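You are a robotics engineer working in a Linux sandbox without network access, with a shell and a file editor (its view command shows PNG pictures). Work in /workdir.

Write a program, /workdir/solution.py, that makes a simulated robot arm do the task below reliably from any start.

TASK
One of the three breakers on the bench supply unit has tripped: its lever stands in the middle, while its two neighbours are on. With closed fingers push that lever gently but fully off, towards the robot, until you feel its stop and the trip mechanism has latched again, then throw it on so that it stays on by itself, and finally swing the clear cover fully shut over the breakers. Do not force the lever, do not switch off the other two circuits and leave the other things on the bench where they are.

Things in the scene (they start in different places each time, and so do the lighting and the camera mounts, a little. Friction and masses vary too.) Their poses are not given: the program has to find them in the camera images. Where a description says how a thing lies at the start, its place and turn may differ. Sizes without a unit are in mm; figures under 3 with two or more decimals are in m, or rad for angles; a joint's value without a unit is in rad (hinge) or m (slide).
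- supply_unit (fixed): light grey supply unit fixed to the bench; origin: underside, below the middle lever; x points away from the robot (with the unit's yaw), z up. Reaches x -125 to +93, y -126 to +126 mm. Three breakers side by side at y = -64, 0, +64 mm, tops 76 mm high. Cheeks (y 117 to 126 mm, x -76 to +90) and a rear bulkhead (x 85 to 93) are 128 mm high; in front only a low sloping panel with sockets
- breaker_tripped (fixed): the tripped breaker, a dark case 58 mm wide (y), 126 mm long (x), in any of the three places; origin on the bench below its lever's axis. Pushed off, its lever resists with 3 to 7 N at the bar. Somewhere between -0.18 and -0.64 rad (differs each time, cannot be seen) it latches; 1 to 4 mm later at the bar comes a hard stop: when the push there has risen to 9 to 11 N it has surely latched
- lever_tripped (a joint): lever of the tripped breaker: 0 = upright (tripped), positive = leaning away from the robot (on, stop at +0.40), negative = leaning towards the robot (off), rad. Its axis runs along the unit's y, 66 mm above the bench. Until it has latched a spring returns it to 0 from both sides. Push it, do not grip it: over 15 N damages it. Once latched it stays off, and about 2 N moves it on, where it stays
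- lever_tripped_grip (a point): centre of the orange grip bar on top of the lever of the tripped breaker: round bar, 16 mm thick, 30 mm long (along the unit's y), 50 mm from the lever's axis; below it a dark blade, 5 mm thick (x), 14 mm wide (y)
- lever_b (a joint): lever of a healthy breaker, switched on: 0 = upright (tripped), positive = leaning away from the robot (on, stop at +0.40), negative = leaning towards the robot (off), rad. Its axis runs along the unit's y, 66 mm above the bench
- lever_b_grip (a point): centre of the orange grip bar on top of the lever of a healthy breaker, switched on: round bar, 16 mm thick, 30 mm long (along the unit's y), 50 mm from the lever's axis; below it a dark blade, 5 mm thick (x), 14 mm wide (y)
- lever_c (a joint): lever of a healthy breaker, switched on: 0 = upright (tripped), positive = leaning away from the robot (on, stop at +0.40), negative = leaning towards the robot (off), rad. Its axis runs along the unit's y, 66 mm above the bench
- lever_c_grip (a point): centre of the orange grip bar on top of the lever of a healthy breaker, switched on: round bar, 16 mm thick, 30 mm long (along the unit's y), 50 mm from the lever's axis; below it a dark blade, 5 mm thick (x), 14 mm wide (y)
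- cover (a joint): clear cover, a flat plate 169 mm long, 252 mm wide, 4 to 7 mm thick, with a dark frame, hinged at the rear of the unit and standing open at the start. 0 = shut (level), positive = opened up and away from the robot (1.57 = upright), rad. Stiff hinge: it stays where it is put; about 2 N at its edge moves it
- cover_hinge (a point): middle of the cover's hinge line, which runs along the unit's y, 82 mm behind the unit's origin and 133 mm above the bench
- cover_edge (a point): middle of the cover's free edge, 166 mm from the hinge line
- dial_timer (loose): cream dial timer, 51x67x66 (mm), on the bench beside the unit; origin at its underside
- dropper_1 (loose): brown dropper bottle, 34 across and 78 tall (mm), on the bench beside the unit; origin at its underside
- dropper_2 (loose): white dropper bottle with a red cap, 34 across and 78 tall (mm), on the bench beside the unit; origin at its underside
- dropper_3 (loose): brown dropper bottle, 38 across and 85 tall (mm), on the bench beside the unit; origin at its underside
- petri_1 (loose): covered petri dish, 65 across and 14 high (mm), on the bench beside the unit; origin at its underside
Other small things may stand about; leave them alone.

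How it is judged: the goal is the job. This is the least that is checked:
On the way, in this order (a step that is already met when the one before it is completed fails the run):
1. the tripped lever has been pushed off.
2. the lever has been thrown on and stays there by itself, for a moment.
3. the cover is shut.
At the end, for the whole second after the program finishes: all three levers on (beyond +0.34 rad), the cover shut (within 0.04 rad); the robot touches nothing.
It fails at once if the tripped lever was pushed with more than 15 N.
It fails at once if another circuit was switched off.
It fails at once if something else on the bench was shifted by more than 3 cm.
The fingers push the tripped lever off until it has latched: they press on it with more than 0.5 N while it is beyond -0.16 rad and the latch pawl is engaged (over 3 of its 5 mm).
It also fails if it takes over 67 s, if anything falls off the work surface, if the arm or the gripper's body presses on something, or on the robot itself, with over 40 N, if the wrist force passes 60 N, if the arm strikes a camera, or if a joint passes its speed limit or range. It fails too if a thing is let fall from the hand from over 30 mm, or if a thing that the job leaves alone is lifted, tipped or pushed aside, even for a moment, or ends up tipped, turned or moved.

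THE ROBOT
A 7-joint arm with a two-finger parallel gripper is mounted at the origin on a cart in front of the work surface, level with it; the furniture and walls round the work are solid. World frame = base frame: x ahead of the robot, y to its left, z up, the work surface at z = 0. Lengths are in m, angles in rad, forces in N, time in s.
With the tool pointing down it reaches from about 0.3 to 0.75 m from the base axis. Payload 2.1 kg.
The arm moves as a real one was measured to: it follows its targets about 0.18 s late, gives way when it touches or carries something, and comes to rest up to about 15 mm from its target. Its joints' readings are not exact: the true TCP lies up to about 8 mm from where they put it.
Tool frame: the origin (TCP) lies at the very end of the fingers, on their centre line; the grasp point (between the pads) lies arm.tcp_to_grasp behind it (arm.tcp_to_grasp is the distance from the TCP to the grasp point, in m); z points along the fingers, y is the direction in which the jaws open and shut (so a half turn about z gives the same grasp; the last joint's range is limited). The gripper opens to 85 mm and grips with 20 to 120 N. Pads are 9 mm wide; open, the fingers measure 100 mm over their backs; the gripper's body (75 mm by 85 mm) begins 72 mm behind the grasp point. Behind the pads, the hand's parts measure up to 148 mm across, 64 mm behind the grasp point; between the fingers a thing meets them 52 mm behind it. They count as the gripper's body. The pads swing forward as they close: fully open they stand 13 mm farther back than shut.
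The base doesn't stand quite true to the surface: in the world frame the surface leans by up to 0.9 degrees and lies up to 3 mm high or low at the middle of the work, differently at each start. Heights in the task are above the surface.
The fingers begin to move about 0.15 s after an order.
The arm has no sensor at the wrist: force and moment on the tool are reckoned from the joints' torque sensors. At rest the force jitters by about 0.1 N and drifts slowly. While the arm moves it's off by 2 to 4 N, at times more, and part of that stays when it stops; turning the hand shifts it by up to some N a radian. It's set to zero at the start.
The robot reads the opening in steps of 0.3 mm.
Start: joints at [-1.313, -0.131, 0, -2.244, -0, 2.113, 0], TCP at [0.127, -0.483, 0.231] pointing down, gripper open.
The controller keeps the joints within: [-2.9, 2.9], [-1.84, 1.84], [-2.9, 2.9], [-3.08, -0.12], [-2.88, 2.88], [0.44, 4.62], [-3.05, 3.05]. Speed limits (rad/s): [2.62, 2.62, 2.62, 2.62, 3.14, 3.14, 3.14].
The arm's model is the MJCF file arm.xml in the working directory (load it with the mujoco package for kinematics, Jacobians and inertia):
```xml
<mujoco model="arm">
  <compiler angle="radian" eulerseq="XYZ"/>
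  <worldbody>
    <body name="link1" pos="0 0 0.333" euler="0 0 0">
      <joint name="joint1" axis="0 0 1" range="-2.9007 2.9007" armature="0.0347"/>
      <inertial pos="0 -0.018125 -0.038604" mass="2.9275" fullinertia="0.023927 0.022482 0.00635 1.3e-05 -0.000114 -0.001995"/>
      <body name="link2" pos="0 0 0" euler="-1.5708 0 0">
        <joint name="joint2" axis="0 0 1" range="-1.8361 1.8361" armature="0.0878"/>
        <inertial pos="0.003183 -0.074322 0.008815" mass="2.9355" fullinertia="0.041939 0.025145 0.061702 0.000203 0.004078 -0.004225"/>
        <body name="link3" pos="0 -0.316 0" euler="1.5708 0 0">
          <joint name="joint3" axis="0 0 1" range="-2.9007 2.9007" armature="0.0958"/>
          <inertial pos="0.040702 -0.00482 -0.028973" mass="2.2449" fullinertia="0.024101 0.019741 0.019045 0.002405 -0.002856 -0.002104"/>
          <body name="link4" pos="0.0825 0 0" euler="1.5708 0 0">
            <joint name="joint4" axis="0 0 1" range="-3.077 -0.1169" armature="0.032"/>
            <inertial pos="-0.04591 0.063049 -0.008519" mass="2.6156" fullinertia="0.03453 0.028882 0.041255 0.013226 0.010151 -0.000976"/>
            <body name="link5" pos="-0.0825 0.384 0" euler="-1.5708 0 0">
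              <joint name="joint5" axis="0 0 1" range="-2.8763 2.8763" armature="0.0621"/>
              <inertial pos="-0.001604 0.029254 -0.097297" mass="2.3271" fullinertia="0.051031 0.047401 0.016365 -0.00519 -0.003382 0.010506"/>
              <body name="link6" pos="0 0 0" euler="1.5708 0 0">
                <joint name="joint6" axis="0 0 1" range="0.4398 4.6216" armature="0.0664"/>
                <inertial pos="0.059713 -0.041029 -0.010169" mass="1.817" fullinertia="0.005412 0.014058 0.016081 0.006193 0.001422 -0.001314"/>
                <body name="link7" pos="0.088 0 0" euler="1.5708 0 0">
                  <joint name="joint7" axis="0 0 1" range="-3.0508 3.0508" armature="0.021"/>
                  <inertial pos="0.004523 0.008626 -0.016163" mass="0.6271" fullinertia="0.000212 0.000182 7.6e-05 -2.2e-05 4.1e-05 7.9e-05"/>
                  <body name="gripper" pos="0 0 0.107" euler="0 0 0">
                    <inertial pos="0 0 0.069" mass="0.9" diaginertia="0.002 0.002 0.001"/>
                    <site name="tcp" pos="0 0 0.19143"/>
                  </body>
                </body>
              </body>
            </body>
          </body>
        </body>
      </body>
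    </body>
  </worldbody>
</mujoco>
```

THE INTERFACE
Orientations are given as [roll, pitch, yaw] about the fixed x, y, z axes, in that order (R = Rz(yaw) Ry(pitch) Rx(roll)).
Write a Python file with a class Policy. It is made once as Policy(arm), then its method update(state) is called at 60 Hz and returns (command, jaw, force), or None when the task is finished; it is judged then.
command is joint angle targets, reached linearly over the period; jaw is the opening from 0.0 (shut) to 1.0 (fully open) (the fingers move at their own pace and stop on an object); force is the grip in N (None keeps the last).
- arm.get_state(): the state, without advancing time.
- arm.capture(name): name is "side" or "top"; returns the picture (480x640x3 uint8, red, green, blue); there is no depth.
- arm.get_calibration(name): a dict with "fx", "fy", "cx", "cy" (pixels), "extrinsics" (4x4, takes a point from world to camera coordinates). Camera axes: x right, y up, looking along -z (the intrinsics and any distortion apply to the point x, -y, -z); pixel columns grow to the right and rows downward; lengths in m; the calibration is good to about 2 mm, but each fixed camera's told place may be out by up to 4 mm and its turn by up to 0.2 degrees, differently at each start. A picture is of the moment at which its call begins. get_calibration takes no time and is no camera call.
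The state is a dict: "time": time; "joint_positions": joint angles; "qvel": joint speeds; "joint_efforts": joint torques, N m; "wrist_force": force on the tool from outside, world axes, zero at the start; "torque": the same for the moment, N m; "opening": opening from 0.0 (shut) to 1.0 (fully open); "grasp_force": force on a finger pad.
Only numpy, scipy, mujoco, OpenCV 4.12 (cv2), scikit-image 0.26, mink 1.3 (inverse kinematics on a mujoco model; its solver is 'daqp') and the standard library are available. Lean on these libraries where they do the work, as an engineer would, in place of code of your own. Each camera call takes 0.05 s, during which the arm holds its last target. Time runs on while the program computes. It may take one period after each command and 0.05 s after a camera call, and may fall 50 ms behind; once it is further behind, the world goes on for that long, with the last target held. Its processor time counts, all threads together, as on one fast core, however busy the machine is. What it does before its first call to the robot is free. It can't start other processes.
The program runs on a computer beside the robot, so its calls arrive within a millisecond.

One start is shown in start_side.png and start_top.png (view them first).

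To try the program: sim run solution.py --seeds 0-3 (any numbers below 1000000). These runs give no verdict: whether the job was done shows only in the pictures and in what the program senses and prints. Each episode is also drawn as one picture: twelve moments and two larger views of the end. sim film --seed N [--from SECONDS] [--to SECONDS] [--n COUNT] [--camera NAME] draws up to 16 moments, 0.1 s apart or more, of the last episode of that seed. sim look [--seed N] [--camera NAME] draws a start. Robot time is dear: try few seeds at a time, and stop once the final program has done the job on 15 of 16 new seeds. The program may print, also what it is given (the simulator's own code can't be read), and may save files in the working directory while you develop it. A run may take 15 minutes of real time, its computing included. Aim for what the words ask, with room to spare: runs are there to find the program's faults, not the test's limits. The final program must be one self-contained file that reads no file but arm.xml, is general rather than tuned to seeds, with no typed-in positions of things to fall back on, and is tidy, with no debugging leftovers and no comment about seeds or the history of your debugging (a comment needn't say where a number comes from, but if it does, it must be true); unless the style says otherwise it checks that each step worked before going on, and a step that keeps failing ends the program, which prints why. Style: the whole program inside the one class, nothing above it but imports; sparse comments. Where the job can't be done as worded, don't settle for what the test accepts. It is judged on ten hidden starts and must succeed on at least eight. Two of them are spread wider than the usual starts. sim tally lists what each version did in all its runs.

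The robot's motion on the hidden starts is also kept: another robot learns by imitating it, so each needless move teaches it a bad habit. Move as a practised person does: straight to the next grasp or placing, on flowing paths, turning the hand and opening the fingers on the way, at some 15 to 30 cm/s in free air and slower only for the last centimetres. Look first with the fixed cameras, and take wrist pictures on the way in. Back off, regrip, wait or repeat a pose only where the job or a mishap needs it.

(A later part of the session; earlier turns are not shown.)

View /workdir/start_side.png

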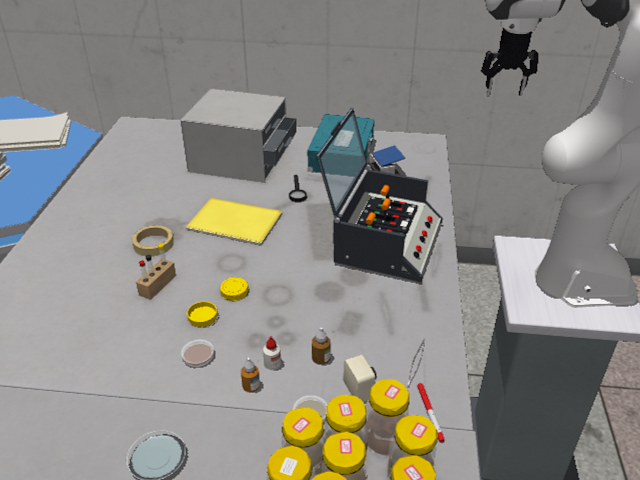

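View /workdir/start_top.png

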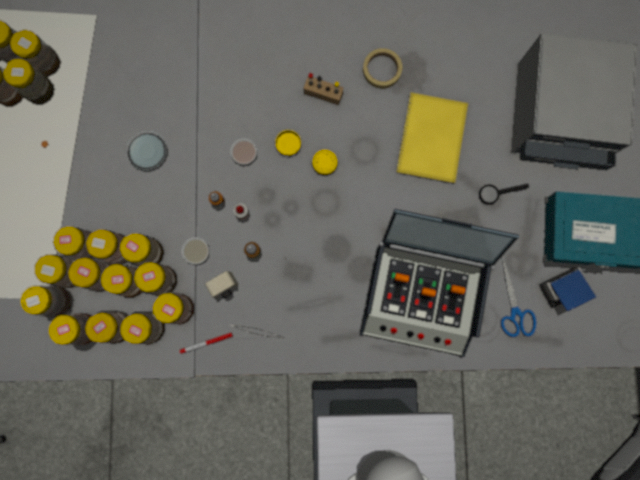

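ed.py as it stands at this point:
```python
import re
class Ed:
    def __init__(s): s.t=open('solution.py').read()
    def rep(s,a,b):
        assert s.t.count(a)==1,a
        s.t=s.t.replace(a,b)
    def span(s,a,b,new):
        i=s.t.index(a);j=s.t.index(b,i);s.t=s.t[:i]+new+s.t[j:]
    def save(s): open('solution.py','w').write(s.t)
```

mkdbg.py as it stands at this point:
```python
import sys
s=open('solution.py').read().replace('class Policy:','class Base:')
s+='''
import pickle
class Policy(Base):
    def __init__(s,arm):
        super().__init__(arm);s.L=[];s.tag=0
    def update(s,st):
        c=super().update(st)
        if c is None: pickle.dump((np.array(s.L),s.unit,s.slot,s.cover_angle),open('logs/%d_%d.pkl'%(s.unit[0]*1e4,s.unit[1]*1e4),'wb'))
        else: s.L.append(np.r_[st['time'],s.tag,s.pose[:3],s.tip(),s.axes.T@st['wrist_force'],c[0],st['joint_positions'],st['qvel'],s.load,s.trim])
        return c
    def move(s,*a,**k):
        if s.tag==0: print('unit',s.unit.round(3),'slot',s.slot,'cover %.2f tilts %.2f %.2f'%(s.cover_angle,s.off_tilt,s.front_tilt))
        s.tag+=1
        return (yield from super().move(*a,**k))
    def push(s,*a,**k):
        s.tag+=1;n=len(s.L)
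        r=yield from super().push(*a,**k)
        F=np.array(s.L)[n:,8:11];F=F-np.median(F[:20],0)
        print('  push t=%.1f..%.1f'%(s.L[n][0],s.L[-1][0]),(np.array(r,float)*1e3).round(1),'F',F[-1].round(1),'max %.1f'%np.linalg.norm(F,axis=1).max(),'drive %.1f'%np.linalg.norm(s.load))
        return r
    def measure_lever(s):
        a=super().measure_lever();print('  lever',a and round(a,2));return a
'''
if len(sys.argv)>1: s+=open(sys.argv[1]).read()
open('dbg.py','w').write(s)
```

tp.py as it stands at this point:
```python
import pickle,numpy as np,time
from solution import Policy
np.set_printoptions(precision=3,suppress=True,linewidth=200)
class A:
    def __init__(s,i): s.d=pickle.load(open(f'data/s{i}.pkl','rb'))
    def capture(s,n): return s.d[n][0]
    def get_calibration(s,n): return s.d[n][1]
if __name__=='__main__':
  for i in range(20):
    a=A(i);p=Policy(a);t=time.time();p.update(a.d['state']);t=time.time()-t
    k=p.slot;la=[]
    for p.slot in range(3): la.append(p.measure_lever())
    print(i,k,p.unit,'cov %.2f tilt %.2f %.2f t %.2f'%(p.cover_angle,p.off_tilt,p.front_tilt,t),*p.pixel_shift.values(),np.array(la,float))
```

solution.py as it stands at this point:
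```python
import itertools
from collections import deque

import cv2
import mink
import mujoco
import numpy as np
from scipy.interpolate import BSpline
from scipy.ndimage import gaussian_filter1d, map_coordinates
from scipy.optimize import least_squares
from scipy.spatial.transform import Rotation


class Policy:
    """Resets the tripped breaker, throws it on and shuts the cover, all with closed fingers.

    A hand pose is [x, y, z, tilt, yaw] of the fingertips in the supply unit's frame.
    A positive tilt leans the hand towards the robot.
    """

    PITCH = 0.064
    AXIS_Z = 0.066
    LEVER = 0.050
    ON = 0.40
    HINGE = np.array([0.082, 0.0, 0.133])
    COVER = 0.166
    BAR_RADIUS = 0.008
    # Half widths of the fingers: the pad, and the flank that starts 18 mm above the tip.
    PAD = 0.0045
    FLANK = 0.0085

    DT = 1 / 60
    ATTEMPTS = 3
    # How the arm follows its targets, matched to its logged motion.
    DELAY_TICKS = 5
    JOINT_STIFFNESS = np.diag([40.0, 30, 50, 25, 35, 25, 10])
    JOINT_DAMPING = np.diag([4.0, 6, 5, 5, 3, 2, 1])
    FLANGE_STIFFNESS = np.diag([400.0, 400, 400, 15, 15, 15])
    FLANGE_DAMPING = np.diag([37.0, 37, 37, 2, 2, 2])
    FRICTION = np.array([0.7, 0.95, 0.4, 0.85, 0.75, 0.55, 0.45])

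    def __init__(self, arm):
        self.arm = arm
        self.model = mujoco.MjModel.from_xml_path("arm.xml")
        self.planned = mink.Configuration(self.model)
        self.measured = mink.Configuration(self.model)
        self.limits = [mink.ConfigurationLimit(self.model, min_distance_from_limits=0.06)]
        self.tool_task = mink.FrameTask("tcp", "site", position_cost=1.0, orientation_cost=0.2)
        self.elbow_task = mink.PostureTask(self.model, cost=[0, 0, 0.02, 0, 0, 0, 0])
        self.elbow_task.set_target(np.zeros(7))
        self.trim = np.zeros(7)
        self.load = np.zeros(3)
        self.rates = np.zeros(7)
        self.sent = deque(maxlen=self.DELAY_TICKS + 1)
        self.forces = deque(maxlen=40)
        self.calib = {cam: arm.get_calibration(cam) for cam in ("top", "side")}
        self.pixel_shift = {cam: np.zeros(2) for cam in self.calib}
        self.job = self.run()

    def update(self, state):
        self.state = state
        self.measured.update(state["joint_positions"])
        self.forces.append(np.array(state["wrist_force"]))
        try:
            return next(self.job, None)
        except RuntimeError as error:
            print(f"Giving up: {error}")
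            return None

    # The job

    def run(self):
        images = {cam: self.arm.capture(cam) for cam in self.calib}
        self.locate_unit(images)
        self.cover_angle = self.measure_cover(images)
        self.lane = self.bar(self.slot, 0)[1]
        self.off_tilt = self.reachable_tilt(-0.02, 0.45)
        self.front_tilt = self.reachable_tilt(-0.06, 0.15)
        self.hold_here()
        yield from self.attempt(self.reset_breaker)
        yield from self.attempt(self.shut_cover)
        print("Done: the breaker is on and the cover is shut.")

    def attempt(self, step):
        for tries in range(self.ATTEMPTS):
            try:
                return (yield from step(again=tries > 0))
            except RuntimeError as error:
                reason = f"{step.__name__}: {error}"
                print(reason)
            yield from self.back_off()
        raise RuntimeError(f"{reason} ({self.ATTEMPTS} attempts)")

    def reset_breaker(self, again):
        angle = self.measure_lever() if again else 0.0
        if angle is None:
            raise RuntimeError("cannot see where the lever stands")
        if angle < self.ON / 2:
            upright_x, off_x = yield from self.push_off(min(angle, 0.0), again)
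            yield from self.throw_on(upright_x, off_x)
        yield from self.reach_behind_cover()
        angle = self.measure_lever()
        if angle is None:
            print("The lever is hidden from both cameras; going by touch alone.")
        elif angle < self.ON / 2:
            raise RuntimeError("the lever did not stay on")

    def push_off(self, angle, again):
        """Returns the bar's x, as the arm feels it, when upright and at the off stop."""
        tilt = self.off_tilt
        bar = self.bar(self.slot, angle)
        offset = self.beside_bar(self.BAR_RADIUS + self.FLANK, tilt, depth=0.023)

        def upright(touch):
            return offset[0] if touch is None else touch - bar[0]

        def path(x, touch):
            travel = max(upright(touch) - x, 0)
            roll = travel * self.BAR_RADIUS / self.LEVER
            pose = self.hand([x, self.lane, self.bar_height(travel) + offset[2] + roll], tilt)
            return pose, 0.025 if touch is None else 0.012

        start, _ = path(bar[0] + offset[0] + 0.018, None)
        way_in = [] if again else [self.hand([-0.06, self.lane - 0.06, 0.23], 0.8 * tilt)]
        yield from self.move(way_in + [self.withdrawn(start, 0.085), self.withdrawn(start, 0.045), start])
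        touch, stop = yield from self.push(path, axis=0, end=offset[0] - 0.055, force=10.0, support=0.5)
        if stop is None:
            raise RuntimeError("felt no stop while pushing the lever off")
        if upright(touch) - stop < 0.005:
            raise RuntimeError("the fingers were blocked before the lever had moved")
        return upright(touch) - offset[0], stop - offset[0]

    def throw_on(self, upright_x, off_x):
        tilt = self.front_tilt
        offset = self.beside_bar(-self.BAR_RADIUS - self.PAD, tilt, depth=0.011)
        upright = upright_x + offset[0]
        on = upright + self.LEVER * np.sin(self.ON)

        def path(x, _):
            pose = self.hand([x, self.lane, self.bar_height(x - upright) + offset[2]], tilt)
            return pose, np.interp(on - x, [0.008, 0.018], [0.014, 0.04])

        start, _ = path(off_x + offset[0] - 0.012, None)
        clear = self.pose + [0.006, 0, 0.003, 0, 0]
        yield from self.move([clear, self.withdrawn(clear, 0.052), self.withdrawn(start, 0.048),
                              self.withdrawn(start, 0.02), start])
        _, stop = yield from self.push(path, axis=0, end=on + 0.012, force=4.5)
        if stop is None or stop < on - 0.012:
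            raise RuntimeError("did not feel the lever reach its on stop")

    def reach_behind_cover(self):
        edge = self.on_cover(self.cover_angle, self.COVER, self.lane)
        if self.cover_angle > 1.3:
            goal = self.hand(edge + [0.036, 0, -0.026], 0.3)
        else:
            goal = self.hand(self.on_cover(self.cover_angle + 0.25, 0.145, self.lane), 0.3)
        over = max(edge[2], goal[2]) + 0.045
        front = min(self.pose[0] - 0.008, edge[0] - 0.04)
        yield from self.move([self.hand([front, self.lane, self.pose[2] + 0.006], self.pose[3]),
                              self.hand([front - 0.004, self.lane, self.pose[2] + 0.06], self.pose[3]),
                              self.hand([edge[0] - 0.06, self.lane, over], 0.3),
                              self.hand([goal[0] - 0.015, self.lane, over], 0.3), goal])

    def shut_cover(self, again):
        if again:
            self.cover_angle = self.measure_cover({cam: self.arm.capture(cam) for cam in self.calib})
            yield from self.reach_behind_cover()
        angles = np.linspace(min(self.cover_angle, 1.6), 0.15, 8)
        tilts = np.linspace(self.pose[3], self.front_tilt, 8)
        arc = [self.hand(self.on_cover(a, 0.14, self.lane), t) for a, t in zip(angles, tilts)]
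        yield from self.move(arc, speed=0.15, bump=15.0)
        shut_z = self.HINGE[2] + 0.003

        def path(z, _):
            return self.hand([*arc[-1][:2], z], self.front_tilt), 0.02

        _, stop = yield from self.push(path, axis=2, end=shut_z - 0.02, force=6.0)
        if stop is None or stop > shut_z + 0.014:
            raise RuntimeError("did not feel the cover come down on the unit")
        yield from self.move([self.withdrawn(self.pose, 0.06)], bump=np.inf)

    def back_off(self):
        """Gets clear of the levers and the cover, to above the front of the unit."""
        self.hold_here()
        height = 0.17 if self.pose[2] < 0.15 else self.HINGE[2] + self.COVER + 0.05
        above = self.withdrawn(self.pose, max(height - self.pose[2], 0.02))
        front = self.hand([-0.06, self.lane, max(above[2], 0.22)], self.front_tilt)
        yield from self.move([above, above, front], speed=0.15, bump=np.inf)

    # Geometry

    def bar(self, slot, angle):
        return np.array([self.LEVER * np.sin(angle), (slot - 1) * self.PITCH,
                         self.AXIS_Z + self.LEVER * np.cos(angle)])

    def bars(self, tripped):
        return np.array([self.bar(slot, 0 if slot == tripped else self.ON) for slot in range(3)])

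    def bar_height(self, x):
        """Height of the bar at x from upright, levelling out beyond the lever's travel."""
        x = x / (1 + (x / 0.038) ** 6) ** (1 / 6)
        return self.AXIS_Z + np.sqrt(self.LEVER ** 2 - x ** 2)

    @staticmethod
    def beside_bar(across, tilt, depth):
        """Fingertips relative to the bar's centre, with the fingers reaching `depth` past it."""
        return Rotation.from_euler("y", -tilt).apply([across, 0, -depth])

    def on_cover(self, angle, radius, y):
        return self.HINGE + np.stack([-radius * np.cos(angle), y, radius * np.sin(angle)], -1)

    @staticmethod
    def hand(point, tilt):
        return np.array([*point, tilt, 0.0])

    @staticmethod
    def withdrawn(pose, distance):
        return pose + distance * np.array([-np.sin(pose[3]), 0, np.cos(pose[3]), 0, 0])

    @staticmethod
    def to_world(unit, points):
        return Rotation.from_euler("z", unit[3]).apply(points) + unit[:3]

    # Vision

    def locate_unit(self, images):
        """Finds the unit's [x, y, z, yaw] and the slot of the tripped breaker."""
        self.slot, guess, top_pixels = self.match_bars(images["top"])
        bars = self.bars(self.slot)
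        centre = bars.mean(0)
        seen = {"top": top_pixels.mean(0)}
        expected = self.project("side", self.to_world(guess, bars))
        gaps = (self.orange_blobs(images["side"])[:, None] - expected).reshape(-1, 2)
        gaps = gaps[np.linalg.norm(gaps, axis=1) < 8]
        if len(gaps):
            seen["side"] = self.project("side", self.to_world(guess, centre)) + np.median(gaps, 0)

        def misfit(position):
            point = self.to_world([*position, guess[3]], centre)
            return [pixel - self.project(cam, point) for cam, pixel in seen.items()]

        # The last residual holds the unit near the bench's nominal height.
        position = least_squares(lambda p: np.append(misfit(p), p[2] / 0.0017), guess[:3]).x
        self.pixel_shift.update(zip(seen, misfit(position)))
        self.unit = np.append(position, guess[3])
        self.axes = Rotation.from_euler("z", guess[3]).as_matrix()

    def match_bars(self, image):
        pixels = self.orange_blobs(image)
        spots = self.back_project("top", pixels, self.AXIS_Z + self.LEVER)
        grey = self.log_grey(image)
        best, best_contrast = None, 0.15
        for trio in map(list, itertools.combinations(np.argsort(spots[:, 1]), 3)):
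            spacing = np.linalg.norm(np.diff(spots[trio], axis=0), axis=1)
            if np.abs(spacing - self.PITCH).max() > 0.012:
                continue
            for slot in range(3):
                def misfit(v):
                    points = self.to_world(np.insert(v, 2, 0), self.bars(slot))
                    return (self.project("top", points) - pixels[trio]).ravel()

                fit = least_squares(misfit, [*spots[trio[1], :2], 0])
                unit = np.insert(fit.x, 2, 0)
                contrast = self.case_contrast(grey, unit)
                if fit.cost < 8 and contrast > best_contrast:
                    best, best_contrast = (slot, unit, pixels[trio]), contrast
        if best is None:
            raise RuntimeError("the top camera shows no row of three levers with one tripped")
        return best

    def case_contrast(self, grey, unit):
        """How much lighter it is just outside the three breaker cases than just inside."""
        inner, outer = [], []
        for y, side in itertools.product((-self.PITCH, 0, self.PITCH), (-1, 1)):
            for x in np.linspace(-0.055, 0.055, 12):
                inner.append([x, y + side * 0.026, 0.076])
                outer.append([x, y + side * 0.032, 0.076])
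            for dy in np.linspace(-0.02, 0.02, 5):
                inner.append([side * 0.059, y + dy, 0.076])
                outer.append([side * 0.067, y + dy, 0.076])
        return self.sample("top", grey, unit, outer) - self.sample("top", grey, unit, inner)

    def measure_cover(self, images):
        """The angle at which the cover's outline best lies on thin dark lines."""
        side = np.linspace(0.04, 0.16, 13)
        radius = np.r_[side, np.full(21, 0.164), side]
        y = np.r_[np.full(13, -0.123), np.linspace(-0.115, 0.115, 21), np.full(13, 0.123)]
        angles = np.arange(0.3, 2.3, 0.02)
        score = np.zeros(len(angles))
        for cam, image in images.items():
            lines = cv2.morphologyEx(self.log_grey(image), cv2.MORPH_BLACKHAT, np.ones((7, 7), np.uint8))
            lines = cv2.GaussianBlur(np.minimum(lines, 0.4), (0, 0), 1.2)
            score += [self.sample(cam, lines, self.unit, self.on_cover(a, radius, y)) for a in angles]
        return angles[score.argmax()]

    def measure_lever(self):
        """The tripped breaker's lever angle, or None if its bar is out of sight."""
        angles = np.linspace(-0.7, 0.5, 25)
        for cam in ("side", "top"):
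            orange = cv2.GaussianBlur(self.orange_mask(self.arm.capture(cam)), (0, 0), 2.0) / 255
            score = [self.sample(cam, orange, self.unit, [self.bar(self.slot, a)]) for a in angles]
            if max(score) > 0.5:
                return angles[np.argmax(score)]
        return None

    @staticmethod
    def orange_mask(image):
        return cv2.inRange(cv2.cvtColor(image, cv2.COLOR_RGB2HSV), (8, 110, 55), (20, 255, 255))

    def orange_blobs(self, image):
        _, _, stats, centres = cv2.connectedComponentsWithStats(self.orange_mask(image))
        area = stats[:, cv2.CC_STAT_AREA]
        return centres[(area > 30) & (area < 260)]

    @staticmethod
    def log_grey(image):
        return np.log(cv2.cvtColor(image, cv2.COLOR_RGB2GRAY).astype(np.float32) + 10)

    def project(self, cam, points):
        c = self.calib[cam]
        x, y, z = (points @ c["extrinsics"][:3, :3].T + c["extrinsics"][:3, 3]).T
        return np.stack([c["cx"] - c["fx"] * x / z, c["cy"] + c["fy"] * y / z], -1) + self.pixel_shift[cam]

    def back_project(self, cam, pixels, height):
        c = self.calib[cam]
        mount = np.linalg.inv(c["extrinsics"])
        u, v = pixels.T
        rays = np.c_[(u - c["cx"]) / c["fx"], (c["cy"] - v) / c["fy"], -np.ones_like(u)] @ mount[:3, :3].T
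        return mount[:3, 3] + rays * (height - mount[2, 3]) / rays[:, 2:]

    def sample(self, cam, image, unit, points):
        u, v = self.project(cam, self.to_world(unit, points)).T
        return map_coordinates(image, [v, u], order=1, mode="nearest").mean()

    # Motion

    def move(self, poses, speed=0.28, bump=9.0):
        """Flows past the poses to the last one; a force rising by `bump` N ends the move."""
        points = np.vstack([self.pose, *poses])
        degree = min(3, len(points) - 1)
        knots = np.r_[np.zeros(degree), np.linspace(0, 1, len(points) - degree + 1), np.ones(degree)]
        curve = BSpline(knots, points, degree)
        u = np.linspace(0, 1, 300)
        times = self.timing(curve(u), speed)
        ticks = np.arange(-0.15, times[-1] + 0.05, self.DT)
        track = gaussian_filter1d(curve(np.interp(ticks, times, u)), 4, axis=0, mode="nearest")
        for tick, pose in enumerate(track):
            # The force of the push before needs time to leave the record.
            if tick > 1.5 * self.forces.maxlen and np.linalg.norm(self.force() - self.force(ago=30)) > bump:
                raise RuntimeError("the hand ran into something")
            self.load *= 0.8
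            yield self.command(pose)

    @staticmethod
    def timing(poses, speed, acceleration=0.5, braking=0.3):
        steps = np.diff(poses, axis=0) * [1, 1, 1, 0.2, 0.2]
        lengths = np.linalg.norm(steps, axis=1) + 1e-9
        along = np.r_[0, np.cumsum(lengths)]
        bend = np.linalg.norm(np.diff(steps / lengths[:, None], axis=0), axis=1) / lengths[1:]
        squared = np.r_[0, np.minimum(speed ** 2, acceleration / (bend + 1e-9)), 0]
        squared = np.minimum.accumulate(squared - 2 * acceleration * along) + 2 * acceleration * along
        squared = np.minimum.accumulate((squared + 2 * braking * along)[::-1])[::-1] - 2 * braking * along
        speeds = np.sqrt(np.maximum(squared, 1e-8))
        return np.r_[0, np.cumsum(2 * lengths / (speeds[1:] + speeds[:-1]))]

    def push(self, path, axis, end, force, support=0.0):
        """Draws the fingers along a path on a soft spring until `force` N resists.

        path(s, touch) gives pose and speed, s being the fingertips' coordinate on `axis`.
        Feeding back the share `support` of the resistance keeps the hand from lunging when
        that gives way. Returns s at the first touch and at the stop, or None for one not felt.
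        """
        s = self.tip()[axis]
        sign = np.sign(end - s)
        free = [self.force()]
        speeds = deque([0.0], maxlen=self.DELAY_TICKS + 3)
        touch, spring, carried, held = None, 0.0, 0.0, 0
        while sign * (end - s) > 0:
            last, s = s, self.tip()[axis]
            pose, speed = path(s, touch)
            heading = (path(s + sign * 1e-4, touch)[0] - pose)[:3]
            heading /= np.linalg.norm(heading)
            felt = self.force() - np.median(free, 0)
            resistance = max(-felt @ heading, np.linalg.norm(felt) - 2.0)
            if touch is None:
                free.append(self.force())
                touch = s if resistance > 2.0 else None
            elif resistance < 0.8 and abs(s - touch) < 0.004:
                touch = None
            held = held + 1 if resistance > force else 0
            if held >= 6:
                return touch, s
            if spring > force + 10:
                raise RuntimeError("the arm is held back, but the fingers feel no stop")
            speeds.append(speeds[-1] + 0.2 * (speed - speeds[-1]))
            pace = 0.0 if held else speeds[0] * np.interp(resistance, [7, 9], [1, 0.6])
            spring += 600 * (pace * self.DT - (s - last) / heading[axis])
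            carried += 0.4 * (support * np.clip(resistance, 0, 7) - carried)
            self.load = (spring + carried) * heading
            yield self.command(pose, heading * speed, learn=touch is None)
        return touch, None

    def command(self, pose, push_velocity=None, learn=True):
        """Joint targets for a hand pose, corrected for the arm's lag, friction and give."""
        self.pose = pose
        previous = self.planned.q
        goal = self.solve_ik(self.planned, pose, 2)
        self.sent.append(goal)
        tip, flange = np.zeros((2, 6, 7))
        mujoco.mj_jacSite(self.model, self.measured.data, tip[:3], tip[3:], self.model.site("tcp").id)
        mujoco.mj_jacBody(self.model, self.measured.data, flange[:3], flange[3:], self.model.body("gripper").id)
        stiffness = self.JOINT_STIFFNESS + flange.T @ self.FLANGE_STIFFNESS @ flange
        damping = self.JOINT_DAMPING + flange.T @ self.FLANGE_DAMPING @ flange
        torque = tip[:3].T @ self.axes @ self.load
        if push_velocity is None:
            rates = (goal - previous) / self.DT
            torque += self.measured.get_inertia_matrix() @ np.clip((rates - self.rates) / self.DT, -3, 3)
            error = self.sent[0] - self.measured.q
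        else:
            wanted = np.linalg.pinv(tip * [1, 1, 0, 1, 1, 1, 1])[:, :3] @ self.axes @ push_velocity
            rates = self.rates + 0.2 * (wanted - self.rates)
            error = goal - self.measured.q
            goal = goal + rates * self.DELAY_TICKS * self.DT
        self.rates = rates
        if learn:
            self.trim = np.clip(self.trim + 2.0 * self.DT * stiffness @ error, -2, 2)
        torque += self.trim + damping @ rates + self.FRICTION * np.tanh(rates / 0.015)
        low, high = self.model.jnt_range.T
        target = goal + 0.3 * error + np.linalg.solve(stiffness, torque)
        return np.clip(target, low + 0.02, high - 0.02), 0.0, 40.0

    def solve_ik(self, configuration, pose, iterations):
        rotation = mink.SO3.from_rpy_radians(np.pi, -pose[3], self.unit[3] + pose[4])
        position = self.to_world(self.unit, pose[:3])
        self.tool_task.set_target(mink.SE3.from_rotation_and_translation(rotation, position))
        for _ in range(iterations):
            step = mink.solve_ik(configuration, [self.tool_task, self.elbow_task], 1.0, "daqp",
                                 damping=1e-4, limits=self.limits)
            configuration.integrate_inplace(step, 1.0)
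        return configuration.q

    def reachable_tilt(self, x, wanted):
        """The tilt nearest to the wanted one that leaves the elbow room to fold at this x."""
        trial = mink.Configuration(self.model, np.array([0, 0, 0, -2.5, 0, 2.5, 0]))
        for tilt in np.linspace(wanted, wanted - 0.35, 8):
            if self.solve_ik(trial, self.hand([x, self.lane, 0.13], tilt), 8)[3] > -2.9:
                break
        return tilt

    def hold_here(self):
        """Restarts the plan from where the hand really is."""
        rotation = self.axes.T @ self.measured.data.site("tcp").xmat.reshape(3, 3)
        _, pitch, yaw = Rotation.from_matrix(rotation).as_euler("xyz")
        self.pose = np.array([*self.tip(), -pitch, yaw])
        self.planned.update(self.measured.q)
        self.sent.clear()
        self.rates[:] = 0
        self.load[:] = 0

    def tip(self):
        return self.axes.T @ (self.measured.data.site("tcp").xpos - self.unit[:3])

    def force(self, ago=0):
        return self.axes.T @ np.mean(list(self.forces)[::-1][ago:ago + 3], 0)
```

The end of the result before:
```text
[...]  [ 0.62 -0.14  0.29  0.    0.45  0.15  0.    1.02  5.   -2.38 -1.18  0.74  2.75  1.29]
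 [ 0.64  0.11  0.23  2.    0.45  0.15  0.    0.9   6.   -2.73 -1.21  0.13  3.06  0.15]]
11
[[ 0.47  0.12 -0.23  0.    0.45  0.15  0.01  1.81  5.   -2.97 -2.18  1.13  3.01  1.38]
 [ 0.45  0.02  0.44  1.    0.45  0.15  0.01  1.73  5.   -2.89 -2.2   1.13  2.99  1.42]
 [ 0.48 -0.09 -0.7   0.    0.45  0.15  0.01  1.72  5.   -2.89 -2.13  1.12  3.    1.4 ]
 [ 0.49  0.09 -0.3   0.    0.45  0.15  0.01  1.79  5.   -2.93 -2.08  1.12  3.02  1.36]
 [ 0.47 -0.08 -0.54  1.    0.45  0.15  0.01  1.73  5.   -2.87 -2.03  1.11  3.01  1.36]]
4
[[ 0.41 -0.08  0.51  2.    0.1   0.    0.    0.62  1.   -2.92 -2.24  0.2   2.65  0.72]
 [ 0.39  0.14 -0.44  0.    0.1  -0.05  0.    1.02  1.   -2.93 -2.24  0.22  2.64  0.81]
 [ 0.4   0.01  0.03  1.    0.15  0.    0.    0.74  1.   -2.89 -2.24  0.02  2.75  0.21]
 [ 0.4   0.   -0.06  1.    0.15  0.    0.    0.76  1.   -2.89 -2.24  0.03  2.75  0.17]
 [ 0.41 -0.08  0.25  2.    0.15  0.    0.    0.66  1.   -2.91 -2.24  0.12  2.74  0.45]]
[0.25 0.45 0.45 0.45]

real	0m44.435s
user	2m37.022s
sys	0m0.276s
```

```bash
cd /workdir; python - <<'E'
from ed import Ed
e=Ed()
e.rep("reachable_tilt(-0.02, 0.45)","reachable_tilt(-0.015, 0.35)")
e.span('        """The tilt nearest','    def hold_here','''        """The tilt nearest to the wanted one that neither folds the elbow nor straightens the wrist fully."""
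        trial = mink.Configuration(self.model, np.array([0, 0, 0, -2.5, 0, 2.5, 0]))
        for tilt in np.linspace(wanted, wanted - 0.25, 6):
            q = self.solve_ik(trial, self.hand([x, self.lane, 0.13], tilt), 8)
            if q[3] > -2.94 and q[5] < 2.95:
                break
        return tilt

''')
e.rep("[-0.06, self.lane - 0.06, 0.23], 0.8 * tilt","[-0.045, self.lane - 0.06, 0.23], 0.6 * tilt")
e.rep("[0.008, 0.018], [0.014, 0.04]","[0.010, 0.020], [0.014, 0.04]")
e.rep("shut_z = self.HINGE[2] + 0.003","shut_z = self.HINGE[2] + 0.005")
e.rep('''        touch, stop = yield from self.push(path, axis=0, end=offset[0] - 0.055, force=10.0, support=0.5)''','''        touch, stop = yield from self.push(path, axis=0, end=offset[0] - 0.055,
                                           force=11.0 if again else 10.0, support=0.5)''')
e.save()
E
OMP_NUM_THREADS=1 python sweep.py
cat > fault.py <<'E'

class Policy(Policy):
    n=0;c=0
    def push(s,path,**k):
        s.n+=1
        if s.n==1:
            k['end']=s.pose[0]-.028
            t,_=yield from super().push(path,**k)
            return t,s.tip()[0]
        return (yield from super().push(path,**k))
    def move(s,poses,**k):
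        if k.get('bump')==15 and not s.c:
            s.c=1
            yield from super().move(poses[:4],**k)
            raise RuntimeError('injected')
        yield from super().move(poses,**k)
    def measure_cover(s,im):
        a=super().measure_cover(im);print('  cover',a);return a
E
python mkdbg.py fault.py; sim run dbg.py --seeds 0
```

```text
x y yaw slot tilt ftilt err vmax j q4min q4max q5 q6 q7
6
[[ 0.39  0.16 -0.74  2.    0.35  0.15  0.    1.1   1.   -2.94 -2.14  0.61  2.55  1.83]
 [ 0.39  0.16  0.48  0.    0.35  0.15  0.    0.81  6.   -2.94 -2.2   0.53  3.01  0.72]
 [ 0.42 -0.16 -0.68  0.    0.35  0.15  0.    0.83  6.   -2.93 -2.24  0.44  3.03  0.57]
 [ 0.43 -0.1   0.01  1.    0.35  0.15  0.    0.82  6.   -2.91 -2.16  0.52  3.01  0.7 ]
 [ 0.45  0.16 -0.53  0.    0.35  0.15  0.    1.    1.   -2.93 -2.24  0.72  2.76  1.5 ]]
7
[[ 0.39  0.16 -0.74  2.    0.35  0.15  0.    1.1   1.   -2.94 -2.14  0.61  2.55  1.83]
 [ 0.39  0.14 -0.44  0.    0.15  0.05  0.    1.    1.   -2.97 -2.24  0.22  2.68  0.9 ]
 [ 0.45  0.16 -0.53  0.    0.35  0.15  0.    1.    1.   -2.93 -2.24  0.72  2.76  1.5 ]
 [ 0.64 -0.15 -0.64  2.    0.35  0.15  0.    0.99  4.   -2.45 -0.9   0.43  2.71  0.9 ]
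 [ 0.41  0.04 -0.66  2.    0.35  0.15  0.    0.94  1.   -2.87 -2.19  0.7   2.72  1.56]]
9
[[ 0.39  0.14 -0.44  0.    0.15  0.05  0.    1.    1.   -2.97 -2.24  0.22  2.68  0.9 ]
 [ 0.41  0.08  0.57  2.    0.2   0.1   0.    0.76  1.   -2.96 -2.24  0.14  2.81  0.37]
 [ 0.39 -0.08  0.36  1.    0.3   0.15  0.    0.75  6.   -2.96 -2.24  0.56  2.84  1.1 ]
 [ 0.41 -0.08  0.51  2.    0.2   0.05  0.    0.68  6.   -2.95 -2.24  0.3   2.74  0.89]
 [ 0.41 -0.08  0.25  2.    0.2   0.05  0.    0.7   6.   -2.95 -2.24  0.18  2.8   0.48]]
10
[[ 0.64 -0.15 -0.64  2.    0.35  0.15  0.    0.99  4.   -2.45 -0.9   0.43  2.71  0.9 ]
 [ 0.64  0.13 -0.48  2.    0.35  0.15  0.    0.78  4.   -2.65 -1.05  0.48  2.56  1.2 ]
 [ 0.62  0.16 -0.38  2.    0.35  0.15  0.    0.78  4.   -2.69 -1.11  0.49  2.61  1.16]
 [ 0.62 -0.14  0.29  0.    0.35  0.15  0.    0.79  4.   -2.32 -1.18  0.48  2.68  1.05]
 [ 0.64  0.11  0.23  2.    0.35  0.15  0.    0.86  4.   -2.64 -1.21  0.05  2.89  0.12]]
11
[[ 0.41 -0.02 -0.77  1.    0.35  0.15  0.    0.93  1.   -2.89 -2.24  0.73  2.79  1.45]
 [ 0.45 -0.01 -0.69  1.    0.35  0.15  0.    0.85  1.   -2.83 -2.16  0.73  2.81  1.37]
 [ 0.45  0.16 -0.53  0.    0.35  0.15  0.    1.    1.   -2.93 -2.24  0.72  2.76  1.5 ]
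 [ 0.4  -0.12  0.25  1.    0.35  0.15  0.    0.86  5.   -2.92 -2.24  0.72  2.87  1.24]
 [ 0.4  -0.13  0.48  1.    0.35  0.15  0.    0.73  5.   -2.85 -2.24  0.72  2.76  1.53]]
4
[[ 0.39  0.14 -0.44  0.    0.15  0.05  0.    1.    1.   -2.97 -2.24  0.22  2.68  0.9 ]
 [ 0.41 -0.08  0.51  2.    0.2   0.05  0.    0.68  6.   -2.95 -2.24  0.3   2.74  0.89]
 [ 0.4   0.01  0.03  1.    0.2   0.05  0.    0.73  1.   -2.93 -2.24  0.02  2.82  0.19]
 [ 0.4   0.   -0.06  1.    0.2   0.05  0.    0.74  1.   -2.94 -2.24  0.04  2.82  0.16]
 [ 0.41 -0.08  0.25  2.    0.2   0.05  0.    0.7   6.   -2.95 -2.24  0.18  2.8   0.48]]
[0.35 0.35 0.35 0.35]
seed 0: ran (36.58 s)
  peaks (forces smoothed over 0.04 s; joint_speed as a share of its limit): {'wrist_N': 10.69, 'joint_speed': 0.31}
  printed:
      cover 1.7800000000000014
    unit [ 0.506  0.062 -0.001 -0.31 ] slot 2 cover 1.78 tilts 0.35 0.15
      push t=4.2..6.2 [26.6  nan] F [ 2.8 -0.6  1. ] max 5.8 drive 4.3
      push t=7.8..9.6 [-8.9 10. ] F [-8.3 -3.8  8.5] max 13.0 drive 1.2
      lever 0.0
    reset_breaker: the lever did not stay on
      lever 0.0
      push t=16.3..20.2 [26.7  0.2] F [10.7 -0.6  3.5] max 11.3 drive 10.0
      push t=21.9..24.0 [8.6 8.7] F [-4.5 -2.2  2.8] max 5.8 drive 1.0
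      lever 0.4
    shut_cover: injected
      cover 0.9000000000000006
      push t=33.4..34.3 [143.8 143.9] F [-4.  -2.9  7.3] max 10.7 drive 0.5
    Done: the breaker is on and the cover is shut.
seed 0 drawn, picture: /workdir/pics/film_32_0.png
1 run
```

```bash
cd /workdir; cat > imp.py <<'E'
import pickle,glob,numpy as np,os
np.set_printoptions(precision=0,suppress=True,linewidth=200)
for f in sorted(glob.glob('logs/*'),key=os.path.getmtime):
    L=pickle.load(open(f,'rb'))[0];o=[]
    for g in(2,4):
        S=L[L[:,1]==g];x=S[:,5]*1e3;v=np.abs(np.gradient(x))*60;d=np.abs(x-x[-1]);o.append(np.array([v[np.argmax(d<k)] for k in(20,15,10,6,3,1)]))
    print(f,*o)
E
python imp.py
```

```text
logs/5857_99.pkl [21. 17. 10. 17.  8. 12.] [41. 43. 41. 23. 10.  8.]
logs/5521_-326.pkl [18. 14. 10. 28. 25. 18.] [43. 42. 31. 15. 13. 12.]
logs/5849_373.pkl [18. 13. 10. 28. 23.  7.] [45. 43. 41. 31. 18. 14.]
logs/4258_1107.pkl [ 8. 14. 23. 25. 13.  7.] [42. 43. 40. 33. 24. 17.]
logs/4337_902.pkl [22. 22. 12. 16.  7. 14.] [45. 38. 35. 25. 17. 12.]
logs/5064_619.pkl [25. 25. 13. 14. 15. 25.] [34. 32. 31. 26. 17. 11.]
```

```bash
cd /workdir; python - <<'E'
import pickle,numpy as np
np.set_printoptions(precision=1,suppress=True,linewidth=200)
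for f in('5064_619','4258_1107'):
    L=pickle.load(open(f'logs/{f}.pkl','rb'))[0];i=np.nonzero(L[:,1]==4)[0];b=np.median(L[i[:20],8:11],0)
    for l in L[np.r_[i[0]:i[-1]-16:5,i[-1]-16:i[-1]+20:2]]: print('%.2f'%l[0],l[[5,7,4]]*1e3,l[8:11]-b,l[32:35])
    print()
E
```

```text
7.80 [-35.4  96.5  95.2] [ 0.2  0.4 -0.3] [0. 0. 0.]
7.88 [-35.4  96.2  95.2] [ 0.1 -0.1  0.3] [-0. -0. -0.]
7.97 [-34.5  96.7  95.7] [-0.2 -0.3 -0.1] [0. 0. 0.]
8.05 [-32.5  97.7  96.8] [0.  0.2 0. ] [0.2 0.  0.1]
8.13 [-29.7  98.9  98.1] [-0.1  0.1 -0. ] [0.2 0.  0.1]
8.22 [-26.6 100.2  99.5] [-0.5 -0.3  0.4] [0.1 0.  0.1]
8.30 [-23.4 101.4 100.7] [-0.8 -0.8  0.7] [0.1 0.  0. ]
8.38 [-20.  102.5 101.7] [-1.2 -1.1  1. ] [-0. -0. -0.]
8.47 [-16.7 103.3 102.4] [-0.9 -1.2  0.9] [-0.1 -0.  -0. ]
8.55 [-13.4 103.7 102.9] [-1.  -0.8  0.9] [-0.1 -0.  -0. ]
8.63 [-10.  103.9 103.2] [-1.6 -1.5  0.7] [-0.1 -0.  -0. ]
8.72 [ -7.7 104.  103.3] [-3.5 -2.   3.3] [0.5 0.  0. ]
8.80 [ -5.9 104.2 103.2] [-3.3 -1.5  2. ] [ 1.4  0.  -0. ]
8.88 [ -3.1 104.4 103.1] [-3.5 -1.3  2.2] [ 1.7  0.  -0.2]
8.97 [ -0.3 104.3 102.7] [-3.7 -1.8  2.5] [ 1.8  0.  -0.3]
9.05 [  2.3 104.2 102.3] [-3.7 -2.5  2.3] [ 1.8  0.  -0.4]
9.13 [  4.5 103.9 101.8] [-3.6 -2.2  2.6] [ 1.6  0.  -0.4]
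9.22 [  6.3 103.6 101.3] [-3.4 -2.6  3.4] [ 1.3  0.  -0.4]
9.28 [  7.5 103.4 100.9] [-3.5 -2.4  3.9] [ 1.2  0.  -0.4]
9.32 [  8.  103.2 100.8] [-3.4 -2.2  3.6] [ 1.2  0.  -0.4]
9.35 [  8.4 103.  100.6] [-2.9 -2.   3.3] [ 1.2  0.  -0.4]
9.38 [  8.8 102.8 100.5] [-3.  -1.8  3.1] [ 1.2  0.  -0.4]
9.42 [  9.2 102.5 100.4] [-3.1 -2.1  2.9] [ 1.3  0.  -0.4]
9.45 [  9.6 102.2 100.2] [-3.2 -2.1  3. ] [ 1.3  0.  -0.5]
9.48 [  9.9 101.9 100.1] [-6.9 -2.9  8.4] [ 1.2  0.  -0.4]
9.52 [ 10.  102.  100.1] [-8.8 -4.1  7.9] [ 1.2  0.  -0.4]
9.55 [ 10.  101.9 100.1] [-8.3 -3.8  8.5] [ 1.2  0.  -0.4]
9.58 [ 10.  101.9 100.1] [-8.4 -3.9  8.2] [ 0.7  0.  -0.3]
9.62 [ 10.  101.9 100.1] [-8.5 -3.9  8.2] [ 0.5  0.  -0.2]
9.65 [ 10.  102.  100.2] [-7.4 -4.2  7.9] [ 0.3  0.  -0.1]
9.68 [  9.9 102.1 100.3] [-5.6 -3.9  4.1] [ 0.2  0.  -0.1]
9.72 [  9.8 102.1 100.5] [-5.1 -3.6  4.9] [ 0.1  0.  -0. ]
9.75 [  9.8 102.  101. ] [-4.7 -3.6  4.6] [ 0.1  0.  -0. ]
9.78 [  9.8 102.  101.8] [-4.2 -3.4  4.5] [ 0.1  0.  -0. ]
9.82 [  9.6 102.1 103. ] [-2.2 -2.6  2.3] [ 0.  0. -0.]
9.85 [  9.5 102.4 104.7] [-1.1 -2.1  1. ] [ 0.  0. -0.]

9.02 [-38.9  92.6  91.8] [ 0.1 -0.1 -0. ] [0. 0. 0.]
9.10 [-38.8  92.2  91.8] [-0.1  0.   0. ] [-0. -0. -0.]
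9.18 [-38.1  92.6  92.1] [-0.3  0.   0. ] [0.1 0.  0.1]
9.27 [-36.3  93.5  93.1] [-0.   0.1  0.1] [0.4 0.  0.2]
9.35 [-33.6  94.9  94.6] [ 0.2 -0.   0.3] [0.4 0.  0.2]
9.43 [-30.6  96.6  96.2] [-0.3  0.2 -0. ] [0.3 0.  0.2]
9.52 [-27.6  98.3  97.7] [-0.6  0.2 -0.5] [0.3 0.  0.2]
9.60 [-24.7 100.   99.1] [-1.  -0.1 -0.3] [0.4 0.  0.2]
9.68 [-21.8 101.4 100.2] [-1.7  0.  -0.2] [0.5 0.  0.2]
9.77 [-19.3 102.3 101.1] [-2.3  0.2  1.1] [0.9 0.  0.3]
9.85 [-16.1 103.4 101.9] [-2.  -0.2  0.6] [1.  0.  0.2]
9.93 [-12.6 104.3 102.6] [-2.  -0.5  1.5] [0.9 0.  0.1]
10.02 [ -9.1 104.9 103.1] [-1.4 -0.3  1.4] [0.7 0.  0.1]
10.10 [ -5.6 104.9 103.2] [-1.1  0.   0.8] [0.6 0.  0. ]
10.18 [ -2.  104.3 103.2] [-0.8 -0.2  0.1] [ 0.5  0.  -0. ]
10.27 [  1.4 103.3 102.9] [-0.8  0.1 -0.4] [ 0.5  0.  -0.1]
10.35 [  4.5 102.  102.4] [-0.5  0.1 -0.6] [ 0.4  0.  -0.1]
10.43 [  7.1 100.7 101.9] [-0.1  0.2 -1. ] [ 0.5  0.  -0.1]
10.47 [  8.  100.3 101.7] [ 0.3  0.5 -0.8] [ 0.5  0.  -0.1]
10.50 [  8.7  99.9 101.4] [ 0.   0.6 -0.4] [ 0.5  0.  -0.1]
10.53 [  9.4  99.5 101.3] [ 0.   0.8 -0.9] [ 0.5  0.  -0.1]
10.57 [ 10.   99.3 101.1] [-0.2  0.6 -1. ] [ 0.5  0.  -0.1]
10.60 [ 10.5  99.  100.9] [-0.3  0.5 -0.6] [ 0.5  0.  -0.2]
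10.63 [ 10.8  98.9 100.8] [-4.3  1.   3.7] [ 0.6  0.  -0.2]
10.67 [ 10.9  98.8 100.8] [-5.9  1.   5.3] [ 0.7  0.  -0.2]
10.70 [ 10.9  98.9 100.8] [-5.8  1.   5.4] [ 0.7  0.  -0.2]
10.73 [ 10.9  98.9 100.8] [-5.9  1.   5.2] [ 0.7  0.  -0.2]
10.77 [ 10.9  98.9 100.8] [-5.9  0.9  5.2] [ 0.4  0.  -0.1]
10.80 [ 10.9  98.8 100.8] [-5.7  0.9  5.4] [ 0.3  0.  -0.1]
10.83 [ 10.9  98.9 100.9] [-5.   0.9  4.4] [ 0.2  0.  -0.1]
10.87 [ 10.7  99.  101. ] [-3.4  1.   1.1] [ 0.1  0.  -0. ]
10.90 [ 10.7  99.1 101.2] [-2.3  1.   0.8] [ 0.1  0.  -0. ]
10.93 [ 10.7  99.  101.7] [-2.1  1.   0.6] [ 0.  0. -0.]
10.97 [ 10.6  99.1 102.5] [-1.3  0.9 -0.1] [ 0.  0. -0.]
11.00 [ 10.5  99.3 103.7] [-0.1  0.8 -0.9] [ 0.  0. -0.]
11.03 [ 10.4  99.8 105.4] [ 0.1  0.7 -0.9] [ 0.  0. -0.]
```

```bash
cd /workdir; python - <<'E'
from ed import Ed
e=Ed()
e.rep("[0.010, 0.020], [0.014, 0.04]","[0.009, 0.021], [0.011, 0.04]")
e.rep("self.lane, self.pose[2] + 0.06], self.pose[3])","self.lane, min(self.pose[2] + 0.06, over)], self.pose[3])")
e.rep("        self.forces = deque(maxlen=40)\n","        self.forces = deque(maxlen=40)\n        self.hardest_push = 0.0\n")
e.rep("            resistance = max(","            self.hardest_push = max(self.hardest_push, np.linalg.norm(felt))\n            resistance = max(")
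e.rep('''        yield from self.attempt(self.shut_cover)
        print("Done: the breaker is on and the cover is shut.")''','''        print(f"The breaker is on; its lever was pushed with up to {self.hardest_push:.1f} N.")
        yield from self.attempt(self.shut_cover)
        print("The cover is shut.")''')
e.save()
E
cat > stress.py <<'E'
from tp import *
import cv2
H=[]
for i in range(20):
    a=A(i);p=Policy(a);im={n:a.capture(n) for n in p.calib};p.locate_unit(im);ca=p.measure_cover(im)
    for u,v in p.project('top',p.to_world(p.unit,p.bars(p.slot))).round().astype(int): H.append(cv2.cvtColor(im['top'],cv2.COLOR_RGB2HSV)[v,u])
    for g in([.6]*3,[1.5]*3,[1.1,.95,.85],[.92,1.08,.95],[.9,1,1.15]):
        q=Policy(a);j={n:(im[n]*np.array(g)).clip(0,255).astype(np.uint8) for n in im}
        try:
            q.locate_unit(j);c=q.measure_cover(j)
            if q.slot!=p.slot or np.abs(q.unit-p.unit)[:3].max()>.002 or abs(c-ca)>.05: print(i,g,q.unit-p.unit,c-ca)
        except RuntimeError as e: print(i,g,e)
print(np.min(H,0),np.max(H,0))
E
python stress.py
```

```text
6 [0.92, 1.08, 0.95] [-0.001  0.002  0.    -0.033] 0.020000000000000018
[ 13 206 143] [ 19 255 211]
```

```bash
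cd /workdir; sed -i 's/(20, 255, 255)/(23, 255, 255)/' solution.py; python stress.py; python tp.py | cut -c1-130
```

```text
[ 13 206 143] [ 19 255 211]
0 2 [ 0.506  0.062 -0.001 -0.31 ] cov 1.78 tilt 0.35 0.15 t 0.11 [ 0.685 -1.026] [0.952 1.269] [0.4 0.4 0. ]
1 1 [0.586 0.01  0.001 0.345] cov 1.86 tilt 0.35 0.15 t 0.26 [-0.525  0.234] [-0.172 -0.982] [0.4 0.  0.4]
2 2 [ 0.479 -0.019 -0.002 -0.452] cov 1.78 tilt 0.35 0.15 t 0.05 [1.378 0.664] [-0.835  2.381] [0.4 0.4 0. ]
3 0 [ 0.477 -0.048 -0.    -0.251] cov 1.72 tilt 0.35 0.15 t 0.18 [ 0.162 -0.128] [0.101 0.325] [0.  0.4 0.4]
4 1 [ 0.556  0.089  0.    -0.279] cov 1.74 tilt 0.35 0.15 t 0.08 [-0.092  1.279] [-1.219 -0.482] [0.4 0.  0.4]
5 2 [ 0.542  0.067 -0.    -0.335] cov 1.84 tilt 0.35 0.15 t 0.08 [0.087 0.248] [-0.245  0.106] [0.4 0.4 0. ]
6 2 [ 0.595 -0.037 -0.    -0.488] cov 1.78 tilt 0.35 0.15 t 0.21 [ 0.117 -0.389] [0.381 0.285] [0.4 0.4 0. ]
7 0 [ 0.434  0.09   0.    -0.087] cov 1.74 tilt 0.30 0.15 t 0.15 [-0.075 -0.244] [ 0.246 -0.089] [0.  0.4 0.4]
8 2 [0.504 0.039 0.001 0.015] cov 1.70 tilt 0.35 0.15 t 0.05 [-0.87   0.045] [ 0.063 -1.504] [0.4 0.4 0. ]
9 1 [ 0.506 -0.1   -0.002  0.079] cov 1.76 tilt 0.35 0.15 t 0.19 [ 0.964 -0.391] [0.214 1.929] [0.4 0.  0.4]
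10 2 [ 0.534 -0.022 -0.001 -0.27 ] cov 1.88 tilt 0.35 0.15 t 0.15 [0.361 0.054] [-0.131  0.648] [0.4 0.4 0. ]
11 0 [ 0.552 -0.033 -0.    -0.723] cov 1.66 tilt 0.35 0.15 t 0.05 [0.185 2.923] [-3.053 -0.21 ] [0.  0.4 0.4]
12 1 [0.567 0.117 0.001 0.009] cov 1.80 tilt 0.35 0.15 t 0.14 [-0.416  0.213] [-0.165 -0.668] [0.4 0.  0.4]
13 1 [0.569 0.132 0.001 0.155] cov 1.84 tilt 0.35 0.15 t 0.05 [-0.336 -1.129] [ 1.08  -0.301] [0.4 0.  0.4]
14 2 [0.585 0.037 0.001 0.682] cov 1.76 tilt 0.35 0.15 t 0.28 [-0.346  1.127] [-1.045 -0.886] [0.4  0.4  0.05]
15 2 [ 0.496 -0.044 -0.001 -0.256] cov 1.78 tilt 0.35 0.15 t 0.14 [ 0.556 -0.579] [0.562 1.081] [0.4 0.4 0. ]
16 1 [0.426 0.111 0.001 0.372] cov 1.86 tilt 0.35 0.15 t 0.06 [-0.487  0.85 ] [-0.761 -0.776] [0.4 0.  0.4]
17 0 [ 0.461 -0.09   0.001 -0.078] cov 1.78 tilt 0.35 0.15 t 0.35 [-0.5    0.426] [-0.391 -1.013] [0.  0.4 0.4]
18 0 [ 0.567 -0.015  0.    -0.582] cov 1.82 tilt 0.35 0.15 t 0.08 [-0.234 -0.276] [ 0.305 -0.363] [0.  0.4 0.4]
19 1 [ 0.577  0.076  0.001 -0.284] cov 1.76 tilt 0.35 0.15 t 0.33 [-0.298  0.655] [-0.586 -0.643] [0.4 0.  0.4]
```

```bash
cd /workdir; sed -i 's/least_squares(misfit, \[\*spots\[trio\[1\], :2\], 0\])/least_squares(misfit, [*spots[trio[1], :2], 0], max_nfev=6)/' solution.py; grep -n "max_nfev\|(23, 255" solution.py; python stress.py; python tp.py | cut -c1-72 | sed -n '2p;12p;15p;18p;20p'; sim run solution.py --seeds 1000-1005
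```

```text
265:                fit = least_squares(misfit, [*spots[trio[1], :2], 0], max_nfev=6)
311:        return cv2.inRange(cv2.cvtColor(image, cv2.COLOR_RGB2HSV), (8, 110, 55), (23, 255, 255))
[ 13 206 143] [ 19 255 211]
1 1 [0.586 0.01  0.001 0.345] cov 1.86 tilt 0.35 0.15 t 0.19 [-0.525  0.
11 0 [ 0.552 -0.033 -0.    -0.723] cov 1.66 tilt 0.35 0.15 t 0.06 [0.185
14 2 [0.585 0.037 0.001 0.682] cov 1.76 tilt 0.35 0.15 t 0.24 [-0.346  1
17 0 [ 0.461 -0.09   0.001 -0.078] cov 1.78 tilt 0.35 0.15 t 0.22 [-0.5 
19 1 [ 0.577  0.076  0.001 -0.284] cov 1.76 tilt 0.35 0.15 t 0.19 [-0.29
seed 1000: ran (18.77 s)
  peaks (forces smoothed over 0.04 s; joint_speed as a share of its limit): {'wrist_N': 10.92, 'joint_speed': 0.23}
  printed:
    The breaker is on; its lever was pushed with up to 10.4 N.
    The cover is shut.
seed 1001: ran (19.87 s, 0.09 s of it while the program computed)
  peaks (forces smoothed over 0.04 s; joint_speed as a share of its limit): {'wrist_N': 10.01, 'joint_speed': 0.27}
  printed:
    The breaker is on; its lever was pushed with up to 10.4 N.
    The cover is shut.
seed 1002: ran (19.85 s, 0.2 s of it while the program computed)
  peaks (forces smoothed over 0.04 s; joint_speed as a share of its limit): {'wrist_N': 10.56, 'joint_speed': 0.23}
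  printed:
    The breaker is on; its lever was pushed with up to 10.5 N.
    The cover is shut.
seed 1003: ran (20.4 s)
  peaks (forces smoothed over 0.04 s; joint_speed as a share of its limit): {'wrist_N': 9.43, 'joint_speed': 0.24}
  printed:
    The breaker is on; its lever was pushed with up to 10.4 N.
    The cover is shut.
seed 1004: ran (20.35 s)
  peaks (forces smoothed over 0.04 s; joint_speed as a share of its limit): {'wrist_N': 10.18, 'joint_speed': 0.22}
  printed:
    The breaker is on; its lever was pushed with up to 10.5 N.
    The cover is shut.
seed 1005: ran (19.4 s)
  peaks (forces smoothed over 0.04 s; joint_speed as a share of its limit): {'wrist_N': 11.72, 'joint_speed': 0.27}
  printed:
    The breaker is on; its lever was pushed with up to 10.6 N.
    The cover is shut.
seed 1000 drawn, picture: /workdir/pics/film_38_1000.png
seed 1001 drawn, picture: /workdir/pics/film_38_1001.png
seed 1002 drawn, picture: /workdir/pics/film_38_1002.png
seed 1003 drawn, picture: /workdir/pics/film_38_1003.png
seed 1004 drawn, picture: /workdir/pics/film_38_1004.png
seed 1005 drawn, picture: /workdir/pics/film_38_1005.png
6 run
```

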